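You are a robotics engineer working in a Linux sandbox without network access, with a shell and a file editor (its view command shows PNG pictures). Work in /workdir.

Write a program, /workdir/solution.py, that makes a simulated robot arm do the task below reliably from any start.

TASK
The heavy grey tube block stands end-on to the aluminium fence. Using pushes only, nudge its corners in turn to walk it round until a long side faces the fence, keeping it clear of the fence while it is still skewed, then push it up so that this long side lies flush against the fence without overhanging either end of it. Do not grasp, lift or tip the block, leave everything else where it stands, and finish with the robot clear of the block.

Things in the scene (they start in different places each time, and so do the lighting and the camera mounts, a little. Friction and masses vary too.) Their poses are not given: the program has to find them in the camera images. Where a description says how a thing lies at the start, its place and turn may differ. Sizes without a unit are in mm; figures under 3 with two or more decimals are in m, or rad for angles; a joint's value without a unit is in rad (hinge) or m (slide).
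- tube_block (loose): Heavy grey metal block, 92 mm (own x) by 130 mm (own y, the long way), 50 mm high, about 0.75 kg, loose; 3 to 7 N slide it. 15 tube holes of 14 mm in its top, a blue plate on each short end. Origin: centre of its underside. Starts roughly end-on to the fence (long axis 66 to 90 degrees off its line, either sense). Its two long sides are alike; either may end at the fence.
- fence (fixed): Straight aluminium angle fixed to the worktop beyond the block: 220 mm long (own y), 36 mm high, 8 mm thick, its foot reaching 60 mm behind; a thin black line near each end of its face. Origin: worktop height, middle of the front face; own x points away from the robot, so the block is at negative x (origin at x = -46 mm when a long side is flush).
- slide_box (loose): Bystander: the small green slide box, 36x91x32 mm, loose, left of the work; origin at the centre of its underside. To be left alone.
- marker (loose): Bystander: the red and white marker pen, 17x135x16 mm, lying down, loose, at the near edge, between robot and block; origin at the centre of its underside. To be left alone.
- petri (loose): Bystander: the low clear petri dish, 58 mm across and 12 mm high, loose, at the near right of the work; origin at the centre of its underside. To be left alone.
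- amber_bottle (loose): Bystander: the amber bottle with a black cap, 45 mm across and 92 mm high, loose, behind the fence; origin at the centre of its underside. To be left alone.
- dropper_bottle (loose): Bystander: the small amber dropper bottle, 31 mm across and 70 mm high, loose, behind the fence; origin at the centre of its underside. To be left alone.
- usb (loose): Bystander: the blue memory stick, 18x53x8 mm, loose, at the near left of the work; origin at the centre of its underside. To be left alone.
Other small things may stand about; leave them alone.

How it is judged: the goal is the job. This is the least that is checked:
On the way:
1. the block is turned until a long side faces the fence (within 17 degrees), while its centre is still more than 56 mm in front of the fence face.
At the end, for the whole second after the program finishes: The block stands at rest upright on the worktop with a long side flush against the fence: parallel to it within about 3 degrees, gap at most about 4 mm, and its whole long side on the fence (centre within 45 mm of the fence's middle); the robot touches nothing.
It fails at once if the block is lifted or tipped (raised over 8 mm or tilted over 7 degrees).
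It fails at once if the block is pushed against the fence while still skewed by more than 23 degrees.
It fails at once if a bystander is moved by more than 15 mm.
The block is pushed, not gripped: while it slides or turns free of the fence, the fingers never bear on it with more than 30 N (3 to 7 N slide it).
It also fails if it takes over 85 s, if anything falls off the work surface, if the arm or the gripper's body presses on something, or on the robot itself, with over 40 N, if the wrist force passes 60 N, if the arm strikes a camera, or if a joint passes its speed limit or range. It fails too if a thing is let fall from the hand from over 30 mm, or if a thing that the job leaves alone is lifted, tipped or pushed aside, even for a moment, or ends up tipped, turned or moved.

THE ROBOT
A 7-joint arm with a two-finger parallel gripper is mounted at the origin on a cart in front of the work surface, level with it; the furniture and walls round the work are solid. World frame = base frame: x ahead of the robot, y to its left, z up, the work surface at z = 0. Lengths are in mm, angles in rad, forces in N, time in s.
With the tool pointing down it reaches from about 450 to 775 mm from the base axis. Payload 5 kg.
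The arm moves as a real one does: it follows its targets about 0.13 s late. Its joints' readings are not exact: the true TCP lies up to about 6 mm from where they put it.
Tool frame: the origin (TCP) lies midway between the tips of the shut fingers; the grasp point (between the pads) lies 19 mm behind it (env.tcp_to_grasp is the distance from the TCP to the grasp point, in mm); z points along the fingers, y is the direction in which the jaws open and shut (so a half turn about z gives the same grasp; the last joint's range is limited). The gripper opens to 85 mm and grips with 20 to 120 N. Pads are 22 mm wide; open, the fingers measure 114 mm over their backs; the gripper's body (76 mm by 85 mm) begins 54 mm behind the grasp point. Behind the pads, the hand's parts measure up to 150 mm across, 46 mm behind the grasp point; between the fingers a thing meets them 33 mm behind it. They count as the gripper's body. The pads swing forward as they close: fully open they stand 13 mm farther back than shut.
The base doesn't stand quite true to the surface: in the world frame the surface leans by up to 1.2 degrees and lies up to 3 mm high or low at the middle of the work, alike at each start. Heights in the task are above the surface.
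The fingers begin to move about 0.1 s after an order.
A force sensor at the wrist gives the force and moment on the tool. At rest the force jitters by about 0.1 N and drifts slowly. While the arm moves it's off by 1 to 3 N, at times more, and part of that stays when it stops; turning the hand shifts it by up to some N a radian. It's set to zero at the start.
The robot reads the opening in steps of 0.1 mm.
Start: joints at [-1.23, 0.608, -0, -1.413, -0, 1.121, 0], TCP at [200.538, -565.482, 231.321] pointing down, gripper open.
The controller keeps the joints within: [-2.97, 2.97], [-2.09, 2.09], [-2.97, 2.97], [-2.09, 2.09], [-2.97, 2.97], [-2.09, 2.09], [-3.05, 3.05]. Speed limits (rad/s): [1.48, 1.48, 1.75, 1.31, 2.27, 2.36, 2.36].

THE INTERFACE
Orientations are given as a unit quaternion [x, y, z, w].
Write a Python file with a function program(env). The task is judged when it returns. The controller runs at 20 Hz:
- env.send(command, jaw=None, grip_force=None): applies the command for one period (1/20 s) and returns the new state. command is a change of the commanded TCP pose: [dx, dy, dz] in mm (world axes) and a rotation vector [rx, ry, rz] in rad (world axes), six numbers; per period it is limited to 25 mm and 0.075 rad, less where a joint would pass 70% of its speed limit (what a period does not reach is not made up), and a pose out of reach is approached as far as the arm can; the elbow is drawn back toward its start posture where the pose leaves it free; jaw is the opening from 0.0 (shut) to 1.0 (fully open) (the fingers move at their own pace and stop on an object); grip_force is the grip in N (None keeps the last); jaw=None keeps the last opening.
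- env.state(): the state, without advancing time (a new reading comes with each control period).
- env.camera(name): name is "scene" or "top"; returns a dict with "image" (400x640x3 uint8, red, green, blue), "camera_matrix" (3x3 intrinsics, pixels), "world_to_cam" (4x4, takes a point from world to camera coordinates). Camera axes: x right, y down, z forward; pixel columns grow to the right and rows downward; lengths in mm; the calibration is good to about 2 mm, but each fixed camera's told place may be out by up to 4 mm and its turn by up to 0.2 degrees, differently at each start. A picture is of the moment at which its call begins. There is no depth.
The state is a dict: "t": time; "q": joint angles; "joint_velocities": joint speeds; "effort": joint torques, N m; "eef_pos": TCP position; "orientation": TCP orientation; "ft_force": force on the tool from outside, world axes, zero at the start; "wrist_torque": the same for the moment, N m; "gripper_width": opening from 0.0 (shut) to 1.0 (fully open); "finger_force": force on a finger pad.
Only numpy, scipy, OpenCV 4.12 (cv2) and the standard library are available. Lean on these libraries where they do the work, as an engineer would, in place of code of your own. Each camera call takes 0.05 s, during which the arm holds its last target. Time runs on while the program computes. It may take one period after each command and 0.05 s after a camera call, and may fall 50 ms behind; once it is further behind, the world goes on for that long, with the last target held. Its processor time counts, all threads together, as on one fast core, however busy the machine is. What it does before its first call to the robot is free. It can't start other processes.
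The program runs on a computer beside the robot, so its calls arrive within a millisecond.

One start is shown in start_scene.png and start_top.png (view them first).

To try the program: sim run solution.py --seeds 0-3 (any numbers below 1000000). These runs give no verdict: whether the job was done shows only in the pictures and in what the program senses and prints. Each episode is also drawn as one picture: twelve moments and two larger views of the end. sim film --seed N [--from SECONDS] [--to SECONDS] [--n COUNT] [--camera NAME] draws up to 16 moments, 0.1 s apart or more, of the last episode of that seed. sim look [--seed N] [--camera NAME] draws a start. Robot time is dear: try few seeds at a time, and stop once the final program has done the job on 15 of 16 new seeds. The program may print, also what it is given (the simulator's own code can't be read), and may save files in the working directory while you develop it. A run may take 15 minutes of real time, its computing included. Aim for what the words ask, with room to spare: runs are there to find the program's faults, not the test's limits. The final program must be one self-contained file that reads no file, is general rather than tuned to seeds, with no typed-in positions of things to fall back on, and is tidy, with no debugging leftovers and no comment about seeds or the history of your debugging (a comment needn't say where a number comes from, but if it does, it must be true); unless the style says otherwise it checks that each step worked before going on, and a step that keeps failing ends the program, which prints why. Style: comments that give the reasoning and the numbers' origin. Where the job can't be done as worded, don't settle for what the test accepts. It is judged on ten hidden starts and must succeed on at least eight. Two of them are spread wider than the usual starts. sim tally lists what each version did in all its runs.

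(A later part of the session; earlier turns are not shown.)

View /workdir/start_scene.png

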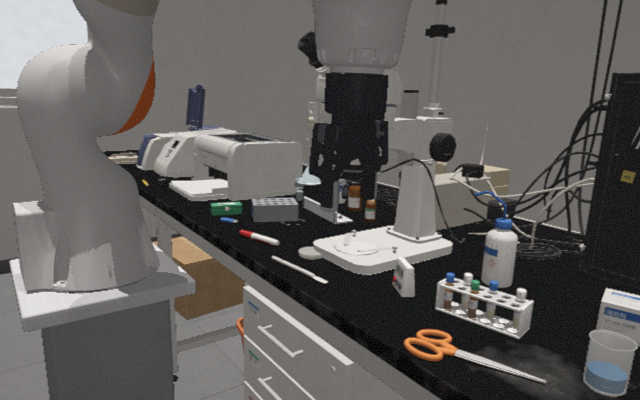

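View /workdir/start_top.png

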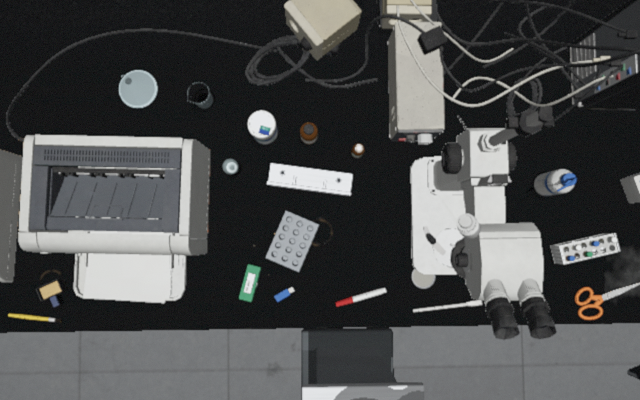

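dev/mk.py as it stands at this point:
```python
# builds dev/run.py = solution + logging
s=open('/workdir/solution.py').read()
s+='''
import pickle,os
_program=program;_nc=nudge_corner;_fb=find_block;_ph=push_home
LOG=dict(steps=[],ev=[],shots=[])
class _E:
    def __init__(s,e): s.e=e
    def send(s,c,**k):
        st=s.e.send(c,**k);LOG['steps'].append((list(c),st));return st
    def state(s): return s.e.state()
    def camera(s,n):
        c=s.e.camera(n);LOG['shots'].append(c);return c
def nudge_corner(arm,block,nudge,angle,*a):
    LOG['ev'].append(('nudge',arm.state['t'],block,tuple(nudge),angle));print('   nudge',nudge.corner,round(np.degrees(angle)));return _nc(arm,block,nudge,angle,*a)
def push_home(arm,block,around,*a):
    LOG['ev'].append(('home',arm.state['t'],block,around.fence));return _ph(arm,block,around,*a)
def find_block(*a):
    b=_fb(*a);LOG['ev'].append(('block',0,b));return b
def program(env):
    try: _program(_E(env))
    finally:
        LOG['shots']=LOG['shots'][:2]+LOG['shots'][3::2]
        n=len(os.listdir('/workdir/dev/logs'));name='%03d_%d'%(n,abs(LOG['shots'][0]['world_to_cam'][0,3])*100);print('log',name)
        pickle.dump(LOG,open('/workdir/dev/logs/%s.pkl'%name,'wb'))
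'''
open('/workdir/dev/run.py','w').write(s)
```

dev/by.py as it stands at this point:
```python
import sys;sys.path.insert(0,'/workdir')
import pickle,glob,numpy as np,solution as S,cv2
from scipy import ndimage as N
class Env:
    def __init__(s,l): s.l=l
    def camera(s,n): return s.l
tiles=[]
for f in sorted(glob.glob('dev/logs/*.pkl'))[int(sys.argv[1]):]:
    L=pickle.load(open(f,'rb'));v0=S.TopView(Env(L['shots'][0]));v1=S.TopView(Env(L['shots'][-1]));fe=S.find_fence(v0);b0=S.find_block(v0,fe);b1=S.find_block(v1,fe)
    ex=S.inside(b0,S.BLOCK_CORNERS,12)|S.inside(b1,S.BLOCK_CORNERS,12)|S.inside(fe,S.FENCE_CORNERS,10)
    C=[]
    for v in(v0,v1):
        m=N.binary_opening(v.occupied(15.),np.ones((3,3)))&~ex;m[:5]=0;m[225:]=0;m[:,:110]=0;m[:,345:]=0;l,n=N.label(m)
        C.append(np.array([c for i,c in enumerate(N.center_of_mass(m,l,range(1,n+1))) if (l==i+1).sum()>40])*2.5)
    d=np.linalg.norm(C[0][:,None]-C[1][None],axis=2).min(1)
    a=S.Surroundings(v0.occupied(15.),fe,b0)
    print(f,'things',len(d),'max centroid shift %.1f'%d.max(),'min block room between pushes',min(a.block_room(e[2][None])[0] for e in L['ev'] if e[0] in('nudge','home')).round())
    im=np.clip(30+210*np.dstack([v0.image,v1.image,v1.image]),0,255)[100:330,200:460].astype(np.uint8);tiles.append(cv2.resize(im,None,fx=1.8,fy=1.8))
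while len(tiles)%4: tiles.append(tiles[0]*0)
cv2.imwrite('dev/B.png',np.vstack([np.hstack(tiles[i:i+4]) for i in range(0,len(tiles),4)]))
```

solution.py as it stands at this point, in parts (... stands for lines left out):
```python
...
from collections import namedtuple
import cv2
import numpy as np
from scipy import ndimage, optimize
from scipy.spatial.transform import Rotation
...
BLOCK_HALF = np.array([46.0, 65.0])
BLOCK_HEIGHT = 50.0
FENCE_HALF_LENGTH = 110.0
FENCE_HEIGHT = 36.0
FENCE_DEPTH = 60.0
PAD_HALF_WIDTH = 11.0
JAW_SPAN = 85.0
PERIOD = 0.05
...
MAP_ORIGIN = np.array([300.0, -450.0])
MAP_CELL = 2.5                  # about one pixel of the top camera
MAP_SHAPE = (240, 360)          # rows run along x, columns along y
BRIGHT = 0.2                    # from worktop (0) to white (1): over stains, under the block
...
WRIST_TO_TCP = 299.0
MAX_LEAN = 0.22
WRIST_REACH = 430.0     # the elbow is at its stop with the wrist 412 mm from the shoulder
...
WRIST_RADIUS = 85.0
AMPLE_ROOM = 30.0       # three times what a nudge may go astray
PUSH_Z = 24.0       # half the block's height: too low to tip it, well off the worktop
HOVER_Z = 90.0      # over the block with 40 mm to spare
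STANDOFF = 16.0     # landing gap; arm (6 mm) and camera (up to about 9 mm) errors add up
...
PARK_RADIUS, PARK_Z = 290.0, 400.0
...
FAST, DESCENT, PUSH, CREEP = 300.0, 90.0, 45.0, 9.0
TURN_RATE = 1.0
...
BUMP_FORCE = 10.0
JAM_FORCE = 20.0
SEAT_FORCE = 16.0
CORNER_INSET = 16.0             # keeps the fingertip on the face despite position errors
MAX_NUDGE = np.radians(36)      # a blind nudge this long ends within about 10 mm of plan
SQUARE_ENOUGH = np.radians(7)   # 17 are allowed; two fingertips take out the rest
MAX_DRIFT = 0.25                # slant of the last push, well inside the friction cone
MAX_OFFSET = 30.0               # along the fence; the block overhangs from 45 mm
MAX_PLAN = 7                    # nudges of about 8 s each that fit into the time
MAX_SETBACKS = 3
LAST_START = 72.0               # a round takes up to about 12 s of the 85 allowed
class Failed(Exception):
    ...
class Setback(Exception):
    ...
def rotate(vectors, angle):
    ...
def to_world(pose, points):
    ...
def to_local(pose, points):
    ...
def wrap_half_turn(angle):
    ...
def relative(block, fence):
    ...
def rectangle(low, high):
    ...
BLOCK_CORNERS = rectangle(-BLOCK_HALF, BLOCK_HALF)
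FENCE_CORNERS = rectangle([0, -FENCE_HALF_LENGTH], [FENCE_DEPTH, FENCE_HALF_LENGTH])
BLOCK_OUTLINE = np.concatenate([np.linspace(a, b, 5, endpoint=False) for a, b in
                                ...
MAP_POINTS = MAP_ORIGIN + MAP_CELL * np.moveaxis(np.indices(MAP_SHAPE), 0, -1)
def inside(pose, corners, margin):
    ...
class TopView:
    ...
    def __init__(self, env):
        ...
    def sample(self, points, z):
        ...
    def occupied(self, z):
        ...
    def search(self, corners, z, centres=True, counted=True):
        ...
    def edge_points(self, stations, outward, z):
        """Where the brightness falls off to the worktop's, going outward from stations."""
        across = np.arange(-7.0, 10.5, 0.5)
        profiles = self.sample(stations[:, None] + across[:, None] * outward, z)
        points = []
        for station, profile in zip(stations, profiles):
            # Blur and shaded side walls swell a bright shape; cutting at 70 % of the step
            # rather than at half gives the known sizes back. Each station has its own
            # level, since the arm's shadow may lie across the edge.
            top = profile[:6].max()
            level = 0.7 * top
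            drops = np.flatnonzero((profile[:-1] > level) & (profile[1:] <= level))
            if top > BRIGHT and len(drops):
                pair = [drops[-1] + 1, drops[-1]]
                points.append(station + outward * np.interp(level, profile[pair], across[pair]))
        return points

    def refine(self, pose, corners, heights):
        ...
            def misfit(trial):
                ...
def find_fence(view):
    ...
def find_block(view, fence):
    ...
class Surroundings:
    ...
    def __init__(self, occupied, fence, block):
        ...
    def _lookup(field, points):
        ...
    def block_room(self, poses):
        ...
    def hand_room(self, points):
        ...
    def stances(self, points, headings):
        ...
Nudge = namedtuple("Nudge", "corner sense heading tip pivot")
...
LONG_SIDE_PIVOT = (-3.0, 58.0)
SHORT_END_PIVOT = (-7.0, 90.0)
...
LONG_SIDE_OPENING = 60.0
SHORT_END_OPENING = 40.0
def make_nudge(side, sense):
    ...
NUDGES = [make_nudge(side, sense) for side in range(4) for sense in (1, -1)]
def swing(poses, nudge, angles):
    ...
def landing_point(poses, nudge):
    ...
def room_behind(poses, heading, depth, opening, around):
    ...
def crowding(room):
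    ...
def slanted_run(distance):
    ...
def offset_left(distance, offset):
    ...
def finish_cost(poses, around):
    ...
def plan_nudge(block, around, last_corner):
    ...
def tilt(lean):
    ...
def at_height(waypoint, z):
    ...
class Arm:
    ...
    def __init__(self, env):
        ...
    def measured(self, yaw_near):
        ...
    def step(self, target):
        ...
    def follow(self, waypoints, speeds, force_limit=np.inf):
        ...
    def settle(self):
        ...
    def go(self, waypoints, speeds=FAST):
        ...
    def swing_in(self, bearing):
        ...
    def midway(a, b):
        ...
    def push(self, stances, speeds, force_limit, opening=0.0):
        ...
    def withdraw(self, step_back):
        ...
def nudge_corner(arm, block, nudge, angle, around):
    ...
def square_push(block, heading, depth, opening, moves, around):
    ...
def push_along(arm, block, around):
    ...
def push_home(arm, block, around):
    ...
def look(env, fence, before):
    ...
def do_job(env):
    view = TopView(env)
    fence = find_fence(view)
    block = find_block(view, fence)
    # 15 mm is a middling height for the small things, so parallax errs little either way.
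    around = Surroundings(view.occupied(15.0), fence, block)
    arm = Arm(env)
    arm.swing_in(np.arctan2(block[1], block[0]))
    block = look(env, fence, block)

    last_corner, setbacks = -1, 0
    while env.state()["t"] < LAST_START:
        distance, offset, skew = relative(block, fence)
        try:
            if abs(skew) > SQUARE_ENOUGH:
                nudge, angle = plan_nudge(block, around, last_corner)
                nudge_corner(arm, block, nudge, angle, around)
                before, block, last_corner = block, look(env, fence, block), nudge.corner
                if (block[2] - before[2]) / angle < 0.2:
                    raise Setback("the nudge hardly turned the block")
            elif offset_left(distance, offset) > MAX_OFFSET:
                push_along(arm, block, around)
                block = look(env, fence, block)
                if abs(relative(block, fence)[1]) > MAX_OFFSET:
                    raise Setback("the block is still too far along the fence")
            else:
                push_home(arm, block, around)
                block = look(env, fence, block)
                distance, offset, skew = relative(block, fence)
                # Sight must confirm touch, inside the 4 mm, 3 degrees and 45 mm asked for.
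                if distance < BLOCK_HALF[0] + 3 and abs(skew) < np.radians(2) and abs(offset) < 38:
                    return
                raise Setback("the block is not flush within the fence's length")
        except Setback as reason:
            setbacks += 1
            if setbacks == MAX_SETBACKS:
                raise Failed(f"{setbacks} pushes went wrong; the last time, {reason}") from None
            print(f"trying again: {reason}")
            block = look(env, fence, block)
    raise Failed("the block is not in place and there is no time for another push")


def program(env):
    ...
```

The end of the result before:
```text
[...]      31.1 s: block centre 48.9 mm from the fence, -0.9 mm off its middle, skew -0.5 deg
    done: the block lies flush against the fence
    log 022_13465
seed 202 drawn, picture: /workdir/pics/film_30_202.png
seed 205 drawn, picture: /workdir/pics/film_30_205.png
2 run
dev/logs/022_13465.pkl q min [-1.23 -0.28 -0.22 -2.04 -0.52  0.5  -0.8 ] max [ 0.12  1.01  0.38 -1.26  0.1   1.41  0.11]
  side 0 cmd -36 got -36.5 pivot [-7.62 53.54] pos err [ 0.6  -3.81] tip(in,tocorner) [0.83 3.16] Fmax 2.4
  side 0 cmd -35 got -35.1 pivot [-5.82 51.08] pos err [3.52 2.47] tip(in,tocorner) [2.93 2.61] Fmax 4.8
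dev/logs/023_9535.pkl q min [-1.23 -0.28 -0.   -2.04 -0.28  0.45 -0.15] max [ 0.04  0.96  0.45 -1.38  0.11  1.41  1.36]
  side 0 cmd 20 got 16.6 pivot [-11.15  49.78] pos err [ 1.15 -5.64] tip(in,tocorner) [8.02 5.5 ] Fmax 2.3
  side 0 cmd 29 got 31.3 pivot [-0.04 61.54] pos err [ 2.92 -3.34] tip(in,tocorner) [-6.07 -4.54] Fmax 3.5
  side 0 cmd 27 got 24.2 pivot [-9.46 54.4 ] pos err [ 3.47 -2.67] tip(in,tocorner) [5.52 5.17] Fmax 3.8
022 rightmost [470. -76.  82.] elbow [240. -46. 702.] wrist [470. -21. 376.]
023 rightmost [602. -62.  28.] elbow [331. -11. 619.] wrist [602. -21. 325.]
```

```bash
cd /workdir; cat > dev/z.py <<'E'
import sys;sys.path.insert(0,'/workdir')
import pickle,glob,numpy as np,solution as S,cv2
np.set_printoptions(precision=2,suppress=True,linewidth=220)
class Env:
    def __init__(s,l): s.l=l
    def camera(s,n): return s.l
L=pickle.load(open(glob.glob('dev/logs/022*')[0],'rb'))
v0=S.TopView(Env(L['shots'][0]));v=S.TopView(Env(L['shots'][-1]));fe=S.find_fence(v0)
def prof(v,xs,z): return np.median(v.sample(S.to_world(fe,np.stack(np.meshgrid(xs,np.linspace(-45,45,31),indexing='ij'),-1)),z),axis=1)
print(np.arange(-8,9.));print(prof(v0,np.arange(-8,9.),36));print(prof(v,np.arange(-8,9.),50));print(prof(v0,np.arange(52,66.),5));print(prof(v,np.arange(-100,-88.),50))
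cv2.imwrite('dev/Z.png',np.hstack([cv2.resize(L['shots'][i]['image'][140:240,320:440,::-1],None,fx=7,fy=7,interpolation=cv2.INTER_CUBIC) for i in(0,-1)]))
E
python3 dev/z.py
```

View /workdir/dev/Z.png

```text
[-8. -7. -6. -5. -4. -3. -2. -1.  0.  1.  2.  3.  4.  5.  6.  7.  8.]
[0.16 0.29 0.45 0.59 0.7  0.8  0.88 0.93 0.96 1.   1.03 1.04 1.02 0.99 0.95 0.9  0.85]
[0.69 0.69 0.69 0.69 0.69 0.7  0.72 0.73 0.76 0.77 0.78 0.78 0.78 0.77 0.77 0.78 0.79]
[ 1.01  1.01  1.    1.01  1.    0.99  0.95  0.89  0.73  0.56  0.34  0.17  0.06 -0.02]
[0.04 0.1  0.18 0.29 0.39 0.48 0.55 0.62 0.65 0.67 0.69 0.69]
```

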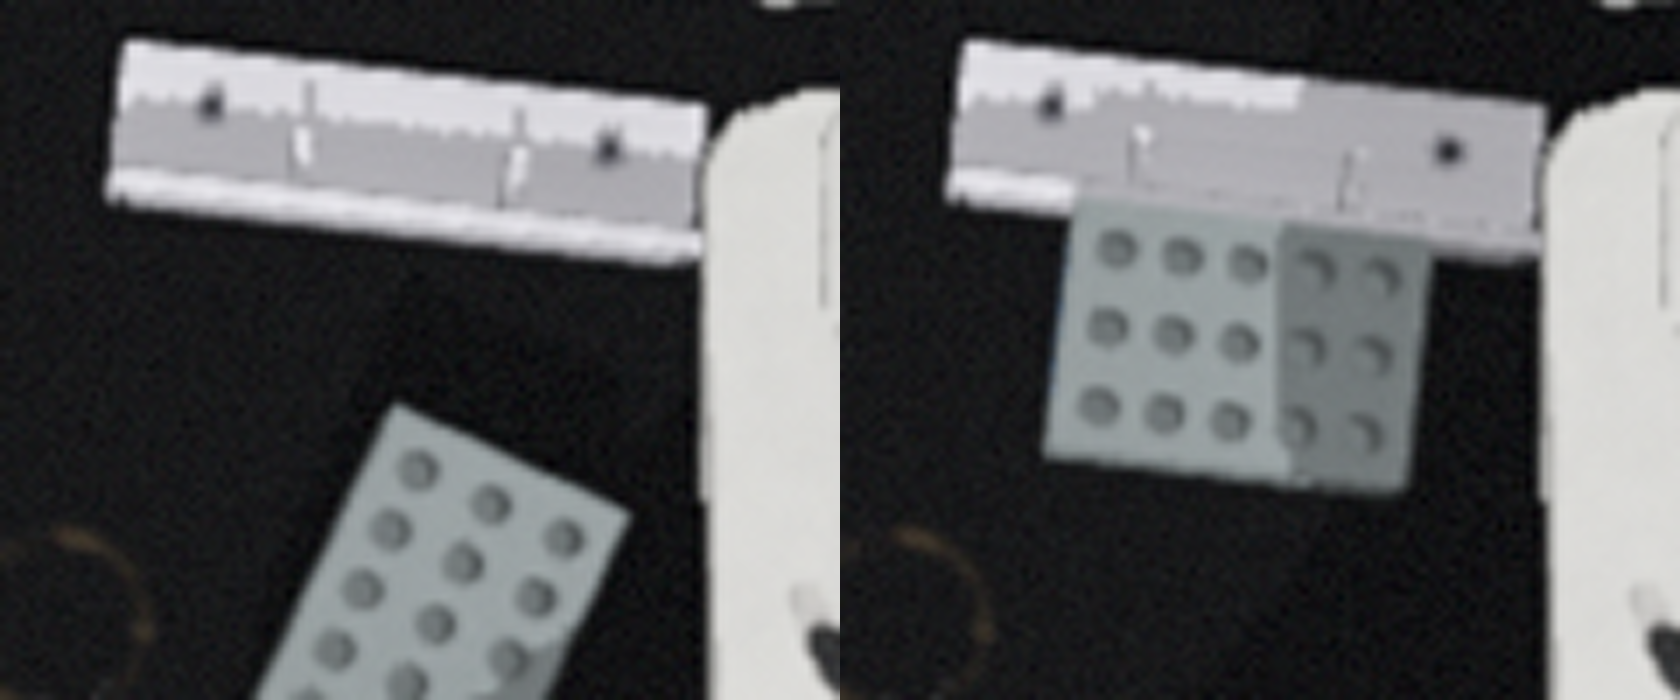

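```bash
cd /workdir; python3 - <<'E'
s=open('solution.py').read()
def rep(a,b):
    global s
    assert s.count(a)==1,a
    s=s.replace(a,b)
rep('''                # Sight must confirm touch, inside the 4 mm, 3 degrees and 45 mm asked for.
                if distance < BLOCK_HALF[0] + 3 and''','''                # Sight must confirm touch, within the 4 mm, 3 degrees and 45 mm asked for.
                # (A brightly lit side wall makes the gap read up to 3 mm too wide.)
                if distance < BLOCK_HALF[0] + 4 and''')
rep("gives the known sizes back. Each station has its own\n            # level,","about gives the known sizes back. Each station has its\n            # own level,")
open('solution.py','w').write(s)
E
awk 'length>100' solution.py; sed -n 1,75p solution.py; md5sum solution.py; python3 dev/mk.py; sim run dev/run.py --seeds 300-306 | grep -v -e drawn -e printed -e nudge\ [0-9]; python3 dev/by.py 24; python3 dev/an.py 24 | grep pkl
```

View /workdir/dev/B.png

```text
"""Walk the tube block round by its corners, then push it flush against the fence.

The arm hides the block from the top camera while it pushes, so the work goes
in rounds: draw back, measure the block, plan the remaining nudges, carry out
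the first of them. Once a long side faces the fence, two spread fingertips push
the block up until the wrist feels the fence.

Units are mm, rad, N and s. A pose is (x, y, heading of the thing's own x axis).
"""
from collections import namedtuple

import cv2
import numpy as np
from scipy import ndimage, optimize
from scipy.spatial.transform import Rotation

# Sizes from the task description.
BLOCK_HALF = np.array([46.0, 65.0])
BLOCK_HEIGHT = 50.0
FENCE_HALF_LENGTH = 110.0
FENCE_HEIGHT = 36.0
FENCE_DEPTH = 60.0
PAD_HALF_WIDTH = 11.0
JAW_SPAN = 85.0
PERIOD = 0.05

# The map of the worktop covers the arm's reach in front of the robot.
MAP_ORIGIN = np.array([300.0, -450.0])
MAP_CELL = 2.5                  # about one pixel of the top camera
MAP_SHAPE = (240, 360)          # rows run along x, columns along y
BRIGHT = 0.2                    # from worktop (0) to white (1): over stains, under the block

# The arm is built like a KUKA iiwa 14 (its link lengths reproduce the stated start pose).
# The hand may lean, so that the fingertips get to places where the wrist can't be:
# close to the base, or beside tall equipment. A lean is the sine of the tilt, as a
# vector from the fingertips toward the wrist.
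WRIST_TO_TCP = 299.0
MAX_LEAN = 0.22
WRIST_REACH = 430.0     # the elbow is at its stop with the wrist 412 mm from the shoulder
# The wrist housing bulges about 110 mm from its centre, but at that height the bench
# equipment stands some 35 mm back from its footprint; 10 mm more are for errors.
WRIST_RADIUS = 85.0
AMPLE_ROOM = 30.0       # three times what a nudge may go astray

PUSH_Z = 24.0       # half the block's height: too low to tip it, well off the worktop
HOVER_Z = 90.0      # over the block with 40 mm to spare
STANDOFF = 16.0     # landing gap; arm (6 mm) and camera (up to about 9 mm) errors add up
# Parked, the hand is over the cart, short of the bench and its tall equipment, and
# out of the camera's line of sight to the work.
PARK_RADIUS, PARK_Z = 290.0, 400.0

# Speeds in mm/s and rad/s. Against the fence the force climbs some 10 N per mm and the
# arm lags 0.13 s, so only a creep keeps that contact gentle.
FAST, DESCENT, PUSH, CREEP = 300.0, 90.0, 45.0, 9.0
TURN_RATE = 1.0
# Changes of wrist force that stop a move. The reading wanders by up to 3 N in motion,
# 3 to 7 N slide the block, and 30 N is the most the fingers may bear on it.
BUMP_FORCE = 10.0
JAM_FORCE = 20.0
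SEAT_FORCE = 16.0

CORNER_INSET = 16.0             # keeps the fingertip on the face despite position errors
MAX_NUDGE = np.radians(36)      # a blind nudge this long ends within about 10 mm of plan
SQUARE_ENOUGH = np.radians(7)   # 17 are allowed; two fingertips take out the rest
MAX_DRIFT = 0.25                # slant of the last push, well inside the friction cone
MAX_OFFSET = 30.0               # along the fence; the block overhangs from 45 mm
MAX_PLAN = 7                    # nudges of about 8 s each that fit into the time
MAX_SETBACKS = 3
LAST_START = 72.0               # a round takes up to about 12 s of the 85 allowed


class Failed(Exception):
    """The job can't go on; the message says why."""


d281f2de388f67640f483116f94b77e9  solution.py
seed 300: ran (39.84 s, 1.99 s of it while the program computed)
  peaks (forces smoothed over 0.04 s; joint_speed as a share of its limit): {'wrist_N': 17.73, 'joint_speed': 0.5}
      4.5 s: block centre 140.1 mm from the fence, 24.2 mm off its middle, skew -81.1 deg
     12.7 s: block centre 127.0 mm from the fence, -4.1 mm off its middle, skew -51.2 deg
     20.8 s: block centre 104.6 mm from the fence, 30.4 mm off its middle, skew -23.2 deg
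     28.7 s: block centre 111.2 mm from the fence, -8.8 mm off its middle, skew -1.1 deg
     38.5 s: block centre 46.3 mm from the fence, -0.3 mm off its middle, skew -0.1 deg
    done: the block lies flush against the fence
    log 024_12776
seed 301: ran (39.1 s, 1.95 s of it while the program computed)
  peaks (forces smoothed over 0.04 s; joint_speed as a share of its limit): {'wrist_N': 17.96, 'joint_speed': 0.52}
      4.7 s: block centre 137.4 mm from the fence, 16.6 mm off its middle, skew 69.2 deg
     12.0 s: block centre 147.7 mm from the fence, 24.4 mm off its middle, skew 58.8 deg
     20.0 s: block centre 109.2 mm from the fence, -25.7 mm off its middle, skew 23.1 deg
     27.8 s: block centre 109.4 mm from the fence, 2.5 mm off its middle, skew 2.5 deg
     37.8 s: block centre 46.1 mm from the fence, -2.5 mm off its middle, skew 0.2 deg
    done: the block lies flush against the fence
    log 026_14180
seed 302: ran (40.13 s, 1.88 s of it while the program computed)
  peaks (forces smoothed over 0.04 s; joint_speed as a share of its limit): {'wrist_N': 23.08, 'joint_speed': 0.53}
      4.4 s: block centre 151.4 mm from the fence, -15.3 mm off its middle, skew -81.0 deg
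     12.6 s: block centre 163.0 mm from the fence, 1.8 mm off its middle, skew -54.9 deg
     20.9 s: block centre 138.7 mm from the fence, 35.7 mm off its middle, skew -25.1 deg
     28.9 s: block centre 147.3 mm from the fence, -8.3 mm off its middle, skew -2.3 deg
     38.8 s: block centre 46.6 mm from the fence, 0.8 mm off its middle, skew -0.3 deg
    done: the block lies flush against the fence
    log 025_9898
seed 303: ran (40.43 s, 2.17 s of it while the program computed)
  peaks (forces smoothed over 0.04 s; joint_speed as a share of its limit): {'wrist_N': 20.49, 'joint_speed': 0.63}
      4.9 s: block centre 139.1 mm from the fence, -27.3 mm off its middle, skew -74.5 deg
     12.5 s: block centre 107.8 mm from the fence, -10.2 mm off its middle, skew -53.0 deg
     21.3 s: block centre 132.2 mm from the fence, -46.6 mm off its middle, skew -27.9 deg
     29.5 s: block centre 125.9 mm from the fence, -7.5 mm off its middle, skew 0.4 deg
     39.1 s: block centre 47.3 mm from the fence, -1.8 mm off its middle, skew -0.6 deg
    done: the block lies flush against the fence
    log 027_11830
seed 304: ran (32.4 s, 1.9 s of it while the program computed)
  peaks (forces smoothed over 0.04 s; joint_speed as a share of its limit): {'wrist_N': 20.52, 'joint_speed': 0.53}
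      5.0 s: block centre 150.8 mm from the fence, 20.7 mm off its middle, skew 67.4 deg
     12.7 s: block centre 125.4 mm from the fence, 48.4 mm off its middle, skew 30.1 deg
     21.1 s: block centre 118.9 mm from the fence, 6.6 mm off its middle, skew 0.7 deg
     31.1 s: block centre 46.2 mm from the fence, -1.2 mm off its middle, skew -0.2 deg
    done: the block lies flush against the fence
    log 028_10589
seed 305: ran (42.17 s, 1.92 s of it while the program computed)
  peaks (forces smoothed over 0.04 s; joint_speed as a share of its limit): {'wrist_N': 18.64, 'joint_speed': 0.53}
      4.9 s: block centre 154.3 mm from the fence, 8.2 mm off its middle, skew -89.1 deg
     13.3 s: block centre 162.6 mm from the fence, -14.8 mm off its middle, skew 61.4 deg
     21.9 s: block centre 132.3 mm from the fence, -48.5 mm off its middle, skew 31.9 deg
     30.3 s: block centre 140.6 mm from the fence, 0.9 mm off its middle, skew 0.4 deg
     40.9 s: block centre 47.7 mm from the fence, -1.7 mm off its middle, skew -0.5 deg
    done: the block lies flush against the fence
    log 030_9045
seed 306: ran (31.53 s, 1.83 s of it while the program computed)
  peaks (forces smoothed over 0.04 s; joint_speed as a share of its limit): {'wrist_N': 20.8, 'joint_speed': 0.52}
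      4.6 s: block centre 135.3 mm from the fence, 25.5 mm off its middle, skew 67.9 deg
     12.5 s: block centre 109.2 mm from the fence, 51.8 mm off its middle, skew 30.8 deg
     21.0 s: block centre 99.7 mm from the fence, 6.3 mm off its middle, skew 1.3 deg
     30.2 s: block centre 45.9 mm from the fence, -1.7 mm off its middle, skew -0.4 deg
    done: the block lies flush against the fence
    log 029_8501
7 run
dev/logs/024_12776.pkl things 14 max centroid shift 3.2 min block room between pushes 37.0
dev/logs/025_9898.pkl things 12 max centroid shift 0.9 min block room between pushes 51.0
dev/logs/026_14180.pkl things 10 max centroid shift 0.3 min block room between pushes 33.0
dev/logs/027_11830.pkl things 11 max centroid shift 0.2 min block room between pushes 29.0
dev/logs/028_10589.pkl things 14 max centroid shift 1.5 min block room between pushes 38.0
dev/logs/029_8501.pkl things 12 max centroid shift 12.3 min block room between pushes 27.0
dev/logs/030_9045.pkl things 11 max centroid shift 1.3 min block room between pushes 31.0
dev/logs/024_12776.pkl q min [-1.23 -0.29 -0.09 -2.04 -0.34  0.47 -2.07] max [ 0.24  0.88  0.45 -1.41  0.12  1.41  0.22]
dev/logs/025_9898.pkl q min [-1.23 -0.28 -0.08 -2.04 -0.18  0.48 -1.55] max [ 0.27  0.89  0.42 -1.41  0.12  1.41  1.42]
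dev/logs/026_14180.pkl q min [-1.23 -0.29 -0.19 -2.04 -0.18  0.47 -0.18] max [ 0.46  0.87  0.47 -1.41  0.16  1.41  1.72]
dev/logs/027_11830.pkl q min [-1.23 -0.29 -0.04 -2.04 -0.23  0.5  -1.21] max [ 0.47  1.05  0.48 -1.17  0.13  1.41  0.51]
dev/logs/028_10589.pkl q min [-1.23 -0.3  -0.16 -2.04 -0.26  0.44 -0.77] max [ 0.59  0.85  0.5  -1.41  0.14  1.41  1.84]
dev/logs/029_8501.pkl q min [-1.23 -0.28 -0.17 -2.06 -0.34  0.43 -1.11] max [ 0.35  0.82  0.41 -1.41  0.13  1.41  1.52]
dev/logs/030_9045.pkl q min [-1.23 -0.3  -0.18 -2.02 -0.24  0.59 -1.07] max [ 0.64  0.98  0.51 -1.33  0.16  1.42  2.01]
```

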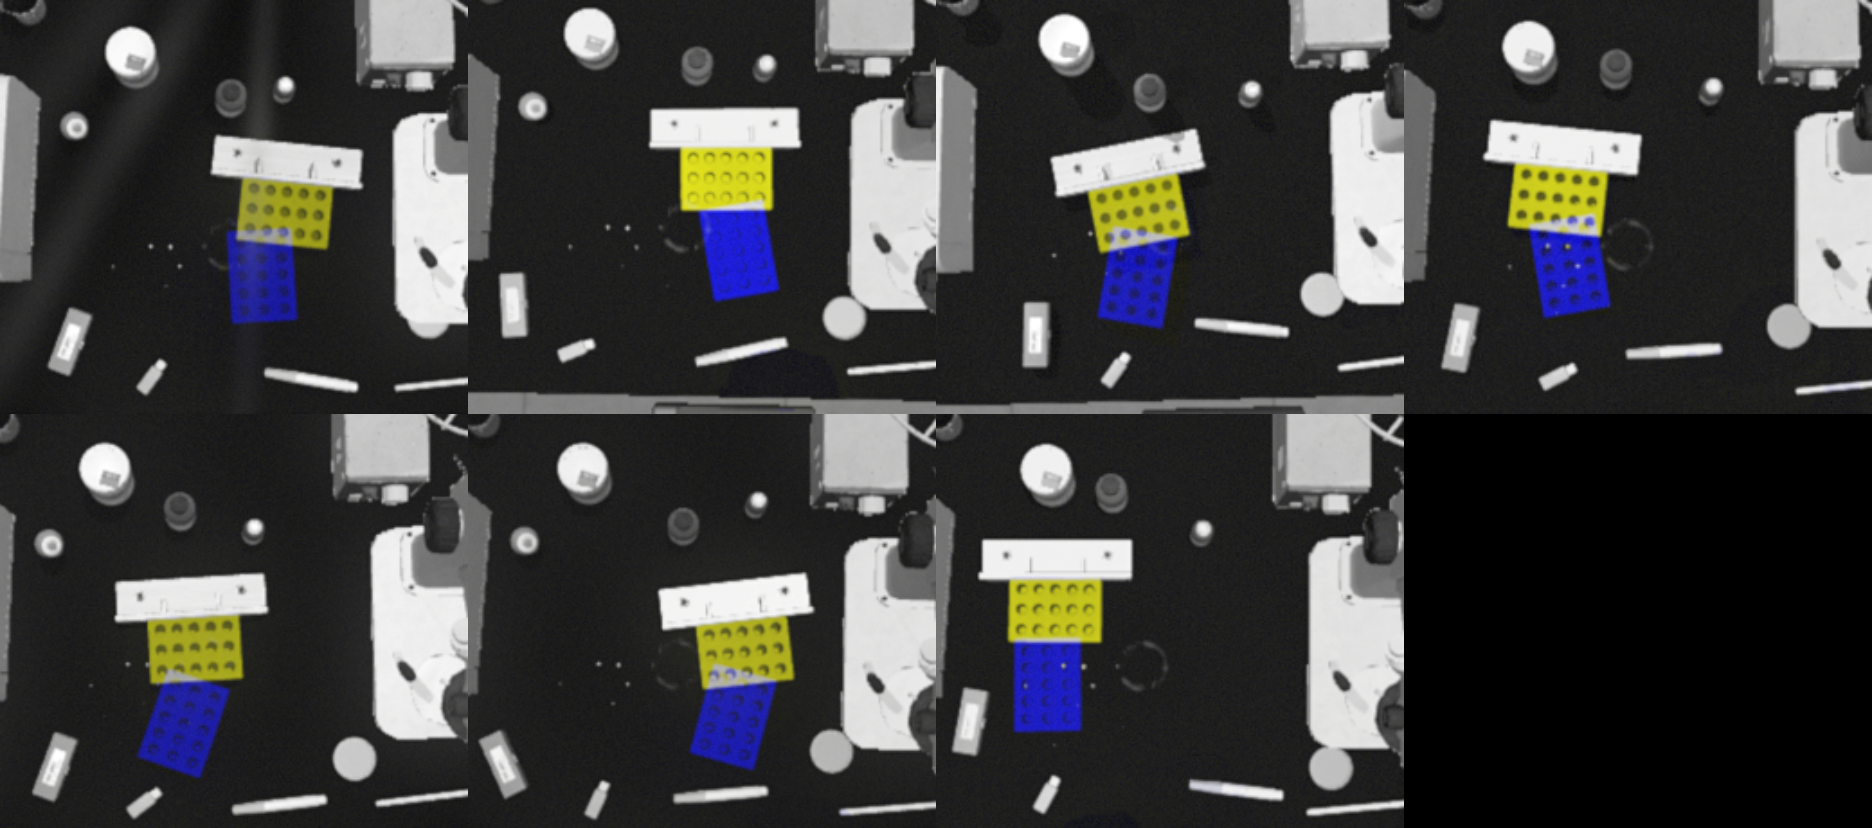

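```bash
cd /workdir; sim run dev/run.py --seeds 307-312 | grep -v -e drawn -e printed -e nudge\ [0-9]; python3 dev/by.py 31; python3 dev/an.py 31 | grep pkl; sim run solution.py --seeds 313-315 | grep -v printed; md5sum solution.py
```

View /workdir/dev/B.png

```text
seed 307: ran (37.33 s, 1.98 s of it while the program computed)
  peaks (forces smoothed over 0.04 s; joint_speed as a share of its limit): {'wrist_N': 17.63, 'joint_speed': 0.66}
      4.4 s: block centre 149.7 mm from the fence, -26.1 mm off its middle, skew -74.7 deg
     11.9 s: block centre 133.6 mm from the fence, -53.0 mm off its middle, skew -46.5 deg
     20.6 s: block centre 107.8 mm from the fence, -0.9 mm off its middle, skew -10.9 deg
     27.5 s: block centre 93.0 mm from the fence, -1.0 mm off its middle, skew 1.5 deg
     36.0 s: block centre 46.1 mm from the fence, -2.2 mm off its middle, skew -0.6 deg
    done: the block lies flush against the fence
    log 031_10926
seed 308: ran (42.43 s, 1.77 s of it while the program computed)
  peaks (forces smoothed over 0.04 s; joint_speed as a share of its limit): {'wrist_N': 21.44, 'joint_speed': 0.51}
      4.3 s: block centre 150.0 mm from the fence, -29.4 mm off its middle, skew -77.5 deg
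     12.6 s: block centre 135.3 mm from the fence, -56.1 mm off its middle, skew -47.4 deg
     22.0 s: block centre 150.1 mm from the fence, -47.6 mm off its middle, skew -28.6 deg
     30.4 s: block centre 144.8 mm from the fence, -8.3 mm off its middle, skew -0.8 deg
     41.1 s: block centre 46.9 mm from the fence, -0.5 mm off its middle, skew -0.8 deg
    done: the block lies flush against the fence
    log 032_9539
seed 309: ran (37.94 s, 1.94 s of it while the program computed)
  peaks (forces smoothed over 0.04 s; joint_speed as a share of its limit): {'wrist_N': 19.27, 'joint_speed': 0.58}
      4.6 s: block centre 150.1 mm from the fence, 9.5 mm off its middle, skew 80.9 deg
     12.7 s: block centre 90.7 mm from the fence, -23.9 mm off its middle, skew 44.6 deg
     20.8 s: block centre 104.7 mm from the fence, 11.5 mm off its middle, skew 21.7 deg
     28.1 s: block centre 101.5 mm from the fence, -23.5 mm off its middle, skew -1.0 deg
     36.6 s: block centre 46.6 mm from the fence, -12.4 mm off its middle, skew -0.5 deg
    done: the block lies flush against the fence
    log 034_12022
seed 310: ran (39.71 s, 1.96 s of it while the program computed)
  peaks (forces smoothed over 0.04 s; joint_speed as a share of its limit): {'wrist_N': 18.34, 'joint_speed': 0.54}
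      4.5 s: block centre 150.4 mm from the fence, -16.8 mm off its middle, skew -81.7 deg
     12.1 s: block centre 109.1 mm from the fence, 2.6 mm off its middle, skew -53.7 deg
     20.4 s: block centre 134.7 mm from the fence, -34.5 mm off its middle, skew -26.1 deg
     28.3 s: block centre 129.7 mm from the fence, 3.3 mm off its middle, skew -0.7 deg
     38.4 s: block centre 47.1 mm from the fence, -0.7 mm off its middle, skew -0.4 deg
    done: the block lies flush against the fence
    log 033_12553
seed 311: ran (31.43 s, 1.63 s of it while the program computed)
  peaks (forces smoothed over 0.04 s; joint_speed as a share of its limit): {'wrist_N': 19.15, 'joint_speed': 0.52}
      4.3 s: block centre 153.0 mm from the fence, 21.4 mm off its middle, skew 70.9 deg
     12.0 s: block centre 126.4 mm from the fence, 51.9 mm off its middle, skew 34.4 deg
     20.9 s: block centre 114.2 mm from the fence, -1.1 mm off its middle, skew -1.5 deg
     30.1 s: block centre 47.2 mm from the fence, 0.6 mm off its middle, skew -0.3 deg
    done: the block lies flush against the fence
    log 035_9954
seed 312: ran (40.85 s, 1.85 s of it while the program computed)
  peaks (forces smoothed over 0.04 s; joint_speed as a share of its limit): {'wrist_N': 22.47, 'joint_speed': 0.51}
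      4.7 s: block centre 144.0 mm from the fence, -17.4 mm off its middle, skew -85.0 deg
     13.2 s: block centre 160.0 mm from the fence, 8.3 mm off its middle, skew -50.0 deg
     21.3 s: block centre 128.6 mm from the fence, -10.3 mm off its middle, skew -12.2 deg
     28.9 s: block centre 129.0 mm from the fence, 1.8 mm off its middle, skew -3.4 deg
     39.5 s: block centre 46.3 mm from the fence, 2.0 mm off its middle, skew 0.1 deg
    done: the block lies flush against the fence
    log 036_11869
6 run
dev/logs/031_10926.pkl things 11 max centroid shift 1.5 min block room between pushes 35.0
dev/logs/032_9539.pkl things 12 max centroid shift 3.7 min block room between pushes 31.0
dev/logs/033_12553.pkl things 11 max centroid shift 1.2 min block room between pushes 31.0
dev/logs/034_12022.pkl things 14 max centroid shift 1.2 min block room between pushes 12.0
dev/logs/035_9954.pkl things 14 max centroid shift 2.2 min block room between pushes 52.0
dev/logs/036_11869.pkl things 11 max centroid shift 1.5 min block room between pushes 51.0
dev/logs/031_10926.pkl q min [-1.23 -0.29 -0.01 -2.06 -0.27  0.44 -1.41] max [ 0.24  0.8   0.52 -1.41  0.13  1.41  1.67]
dev/logs/032_9539.pkl q min [-1.23 -0.29 -0.19 -2.04 -0.36  0.51 -2.24] max [ 0.2   0.96  0.44 -1.38  0.18  1.41  0.8 ]
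dev/logs/033_12553.pkl q min [-1.23 -0.29 -0.04 -2.04 -0.32  0.45 -1.47] max [ 0.35  0.95  0.47 -1.4   0.13  1.41  0.22]
dev/logs/034_12022.pkl q min [-1.23 -0.29 -0.13 -2.05 -0.25  0.44 -0.18] max [ 0.37  0.84  0.51 -1.41  0.16  1.41  1.74]
dev/logs/035_9954.pkl q min [-1.23 -0.28 -0.17 -2.04 -0.31  0.49 -1.11] max [ 0.35  0.9   0.41 -1.41  0.13  1.41  1.61]
dev/logs/036_11869.pkl q min [-1.23 -0.3  -0.06 -2.04 -0.26  0.52 -2.36] max [ 0.54  0.91  0.5  -1.41  0.14  1.41  0.65]
seed 313: ran (42.21 s, 2.26 s of it while the program computed)
  peaks (forces smoothed over 0.04 s; joint_speed as a share of its limit): {'wrist_N': 19.77, 'joint_speed': 0.51}
      4.7 s: block centre 143.2 mm from the fence, -12.3 mm off its middle, skew -81.4 deg
     13.4 s: block centre 124.2 mm from the fence, -43.9 mm off its middle, skew -45.9 deg
     22.8 s: block centre 138.3 mm from the fence, -36.0 mm off its middle, skew -26.6 deg
     31.1 s: block centre 130.5 mm from the fence, 6.9 mm off its middle, skew 0.0 deg
     40.9 s: block centre 47.3 mm from the fence, -0.8 mm off its middle, skew -0.3 deg
    done: the block lies flush against the fence
seed 314: ran (39.54 s, 2.04 s of it while the program computed)
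  peaks (forces smoothed over 0.04 s; joint_speed as a share of its limit): {'wrist_N': 19.07, 'joint_speed': 0.55}
      5.1 s: block centre 151.6 mm from the fence, -16.9 mm off its middle, skew 80.5 deg
     13.6 s: block centre 99.7 mm from the fence, -48.0 mm off its middle, skew 44.4 deg
     21.3 s: block centre 110.7 mm from the fence, -24.4 mm off its middle, skew 26.2 deg
     29.0 s: block centre 89.2 mm from the fence, -19.9 mm off its middle, skew 6.0 deg
     38.2 s: block centre 45.6 mm from the fence, -17.7 mm off its middle, skew -0.4 deg
    done: the block lies flush against the fence
seed 315: ran (41.32 s, 1.97 s of it while the program computed)
  peaks (forces smoothed over 0.04 s; joint_speed as a share of its limit): {'wrist_N': 22.35, 'joint_speed': 0.58}
      4.4 s: block centre 135.5 mm from the fence, 15.1 mm off its middle, skew -78.6 deg
     12.9 s: block centre 179.0 mm from the fence, -7.7 mm off its middle, skew -51.4 deg
     20.7 s: block centre 160.3 mm from the fence, 26.2 mm off its middle, skew -23.4 deg
     28.6 s: block centre 167.6 mm from the fence, -14.6 mm off its middle, skew -0.9 deg
     40.0 s: block centre 46.8 mm from the fence, -1.0 mm off its middle, skew -0.6 deg
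    done: the block lies flush against the fence
seed 313 drawn, picture: /workdir/pics/film_46_313.png
seed 314 drawn, picture: /workdir/pics/film_46_314.png
seed 315 drawn, picture: /workdir/pics/film_46_315.png
3 run
d281f2de388f67640f483116f94b77e9  solution.py
```

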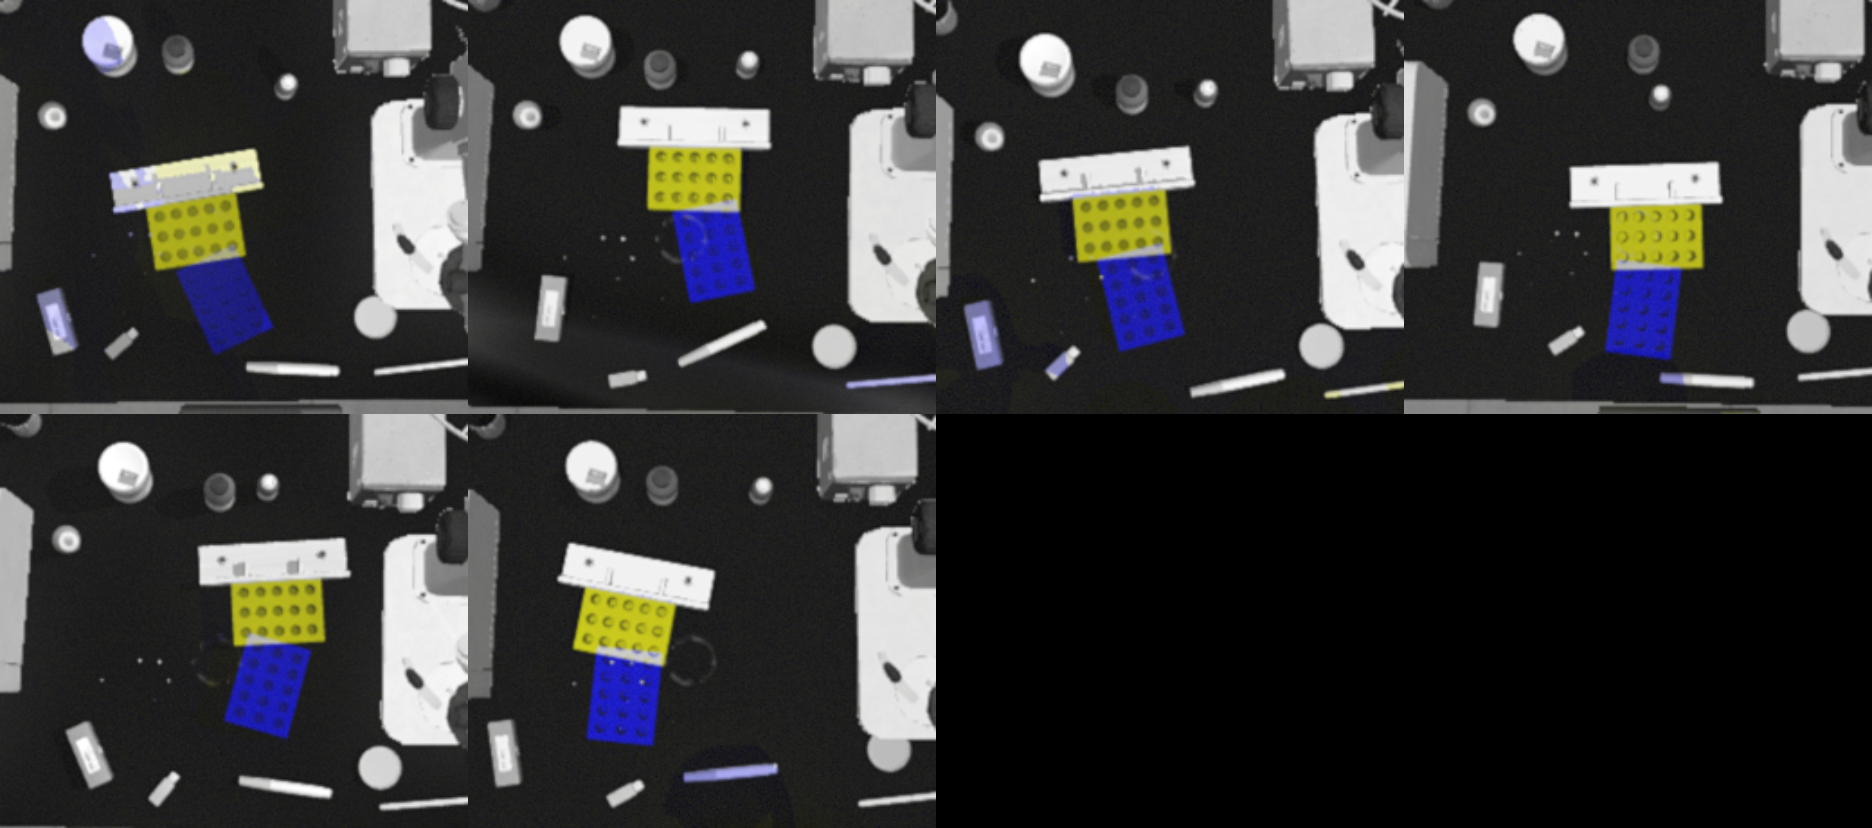

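```bash
cd /workdir; python3 -c "
import cv2,numpy as np
cv2.imwrite('dev/E.png',np.vstack([cv2.imread('pics/film_46_%d.png'%s)[675:] for s in(313,314,315)]))"; sim tally | tail -30; grep -n -i -E "seed|debug|pickle|open\(" solution.py; wc -l solution.py
```

View /workdir/dev/E.png

```text
version 1, dev/grab.py: 6 runs, on seeds 0-5; peak wrist force 0 N, highest fall 0 mm, largest shift of a thing to be left alone 0 mm
version 2, dev/run.py: 1 runs, on seeds 0; peak wrist force 21 N, highest fall 0 mm, largest shift of a thing to be left alone 0 mm
version 3, dev/run.py: 5 runs, on seeds 1-5; peak wrist force 19 N, highest fall 0 mm, largest shift of a thing to be left alone 0 mm
version 4, dev/run.py: 2 runs, on seeds 1,5; peak wrist force 21 N, highest fall 0 mm, largest shift of a thing to be left alone 0 mm
version 5, dev/run_along.py: 1 runs, on seeds 0; peak wrist force 20 N, highest fall 0 mm, largest shift of a thing to be left alone 0 mm
version 6, dev/run.py: 6 runs, on seeds 100-105; peak wrist force 23 N, highest fall 0 mm, largest shift of a thing to be left alone 0 mm
version 7, dev/run.py: 7 runs, on seeds 200-206; peak wrist force 23 N, highest fall 0 mm, largest shift of a thing to be left alone 0 mm
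version 8, dev/run.py: 2 runs, on seeds 202,205; peak wrist force 23 N, highest fall 0 mm, largest shift of a thing to be left alone 0 mm
version 9, dev/run.py: 13 runs, on seeds 300-312; peak wrist force 23 N, highest fall 0 mm, largest shift of a thing to be left alone 0 mm
version 10, solution.py as it stands: 3 runs, on seeds 313-315; peak wrist force 22 N, highest fall 0 mm, largest shift of a thing to be left alone 0 mm
665 solution.py
```

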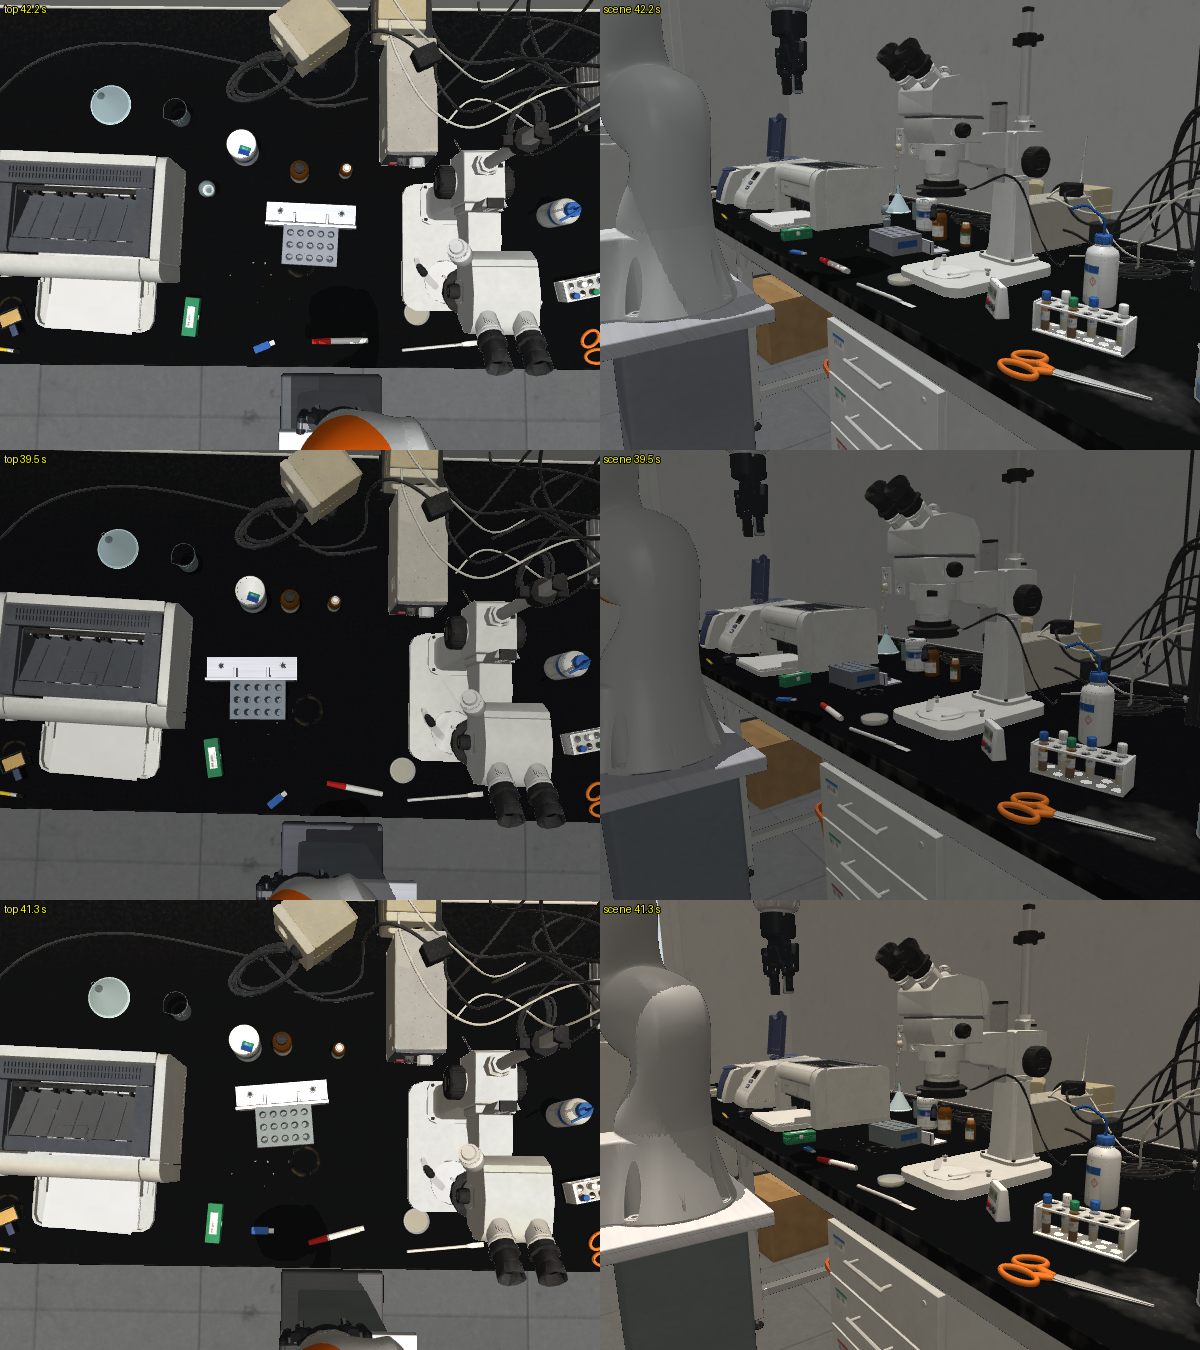

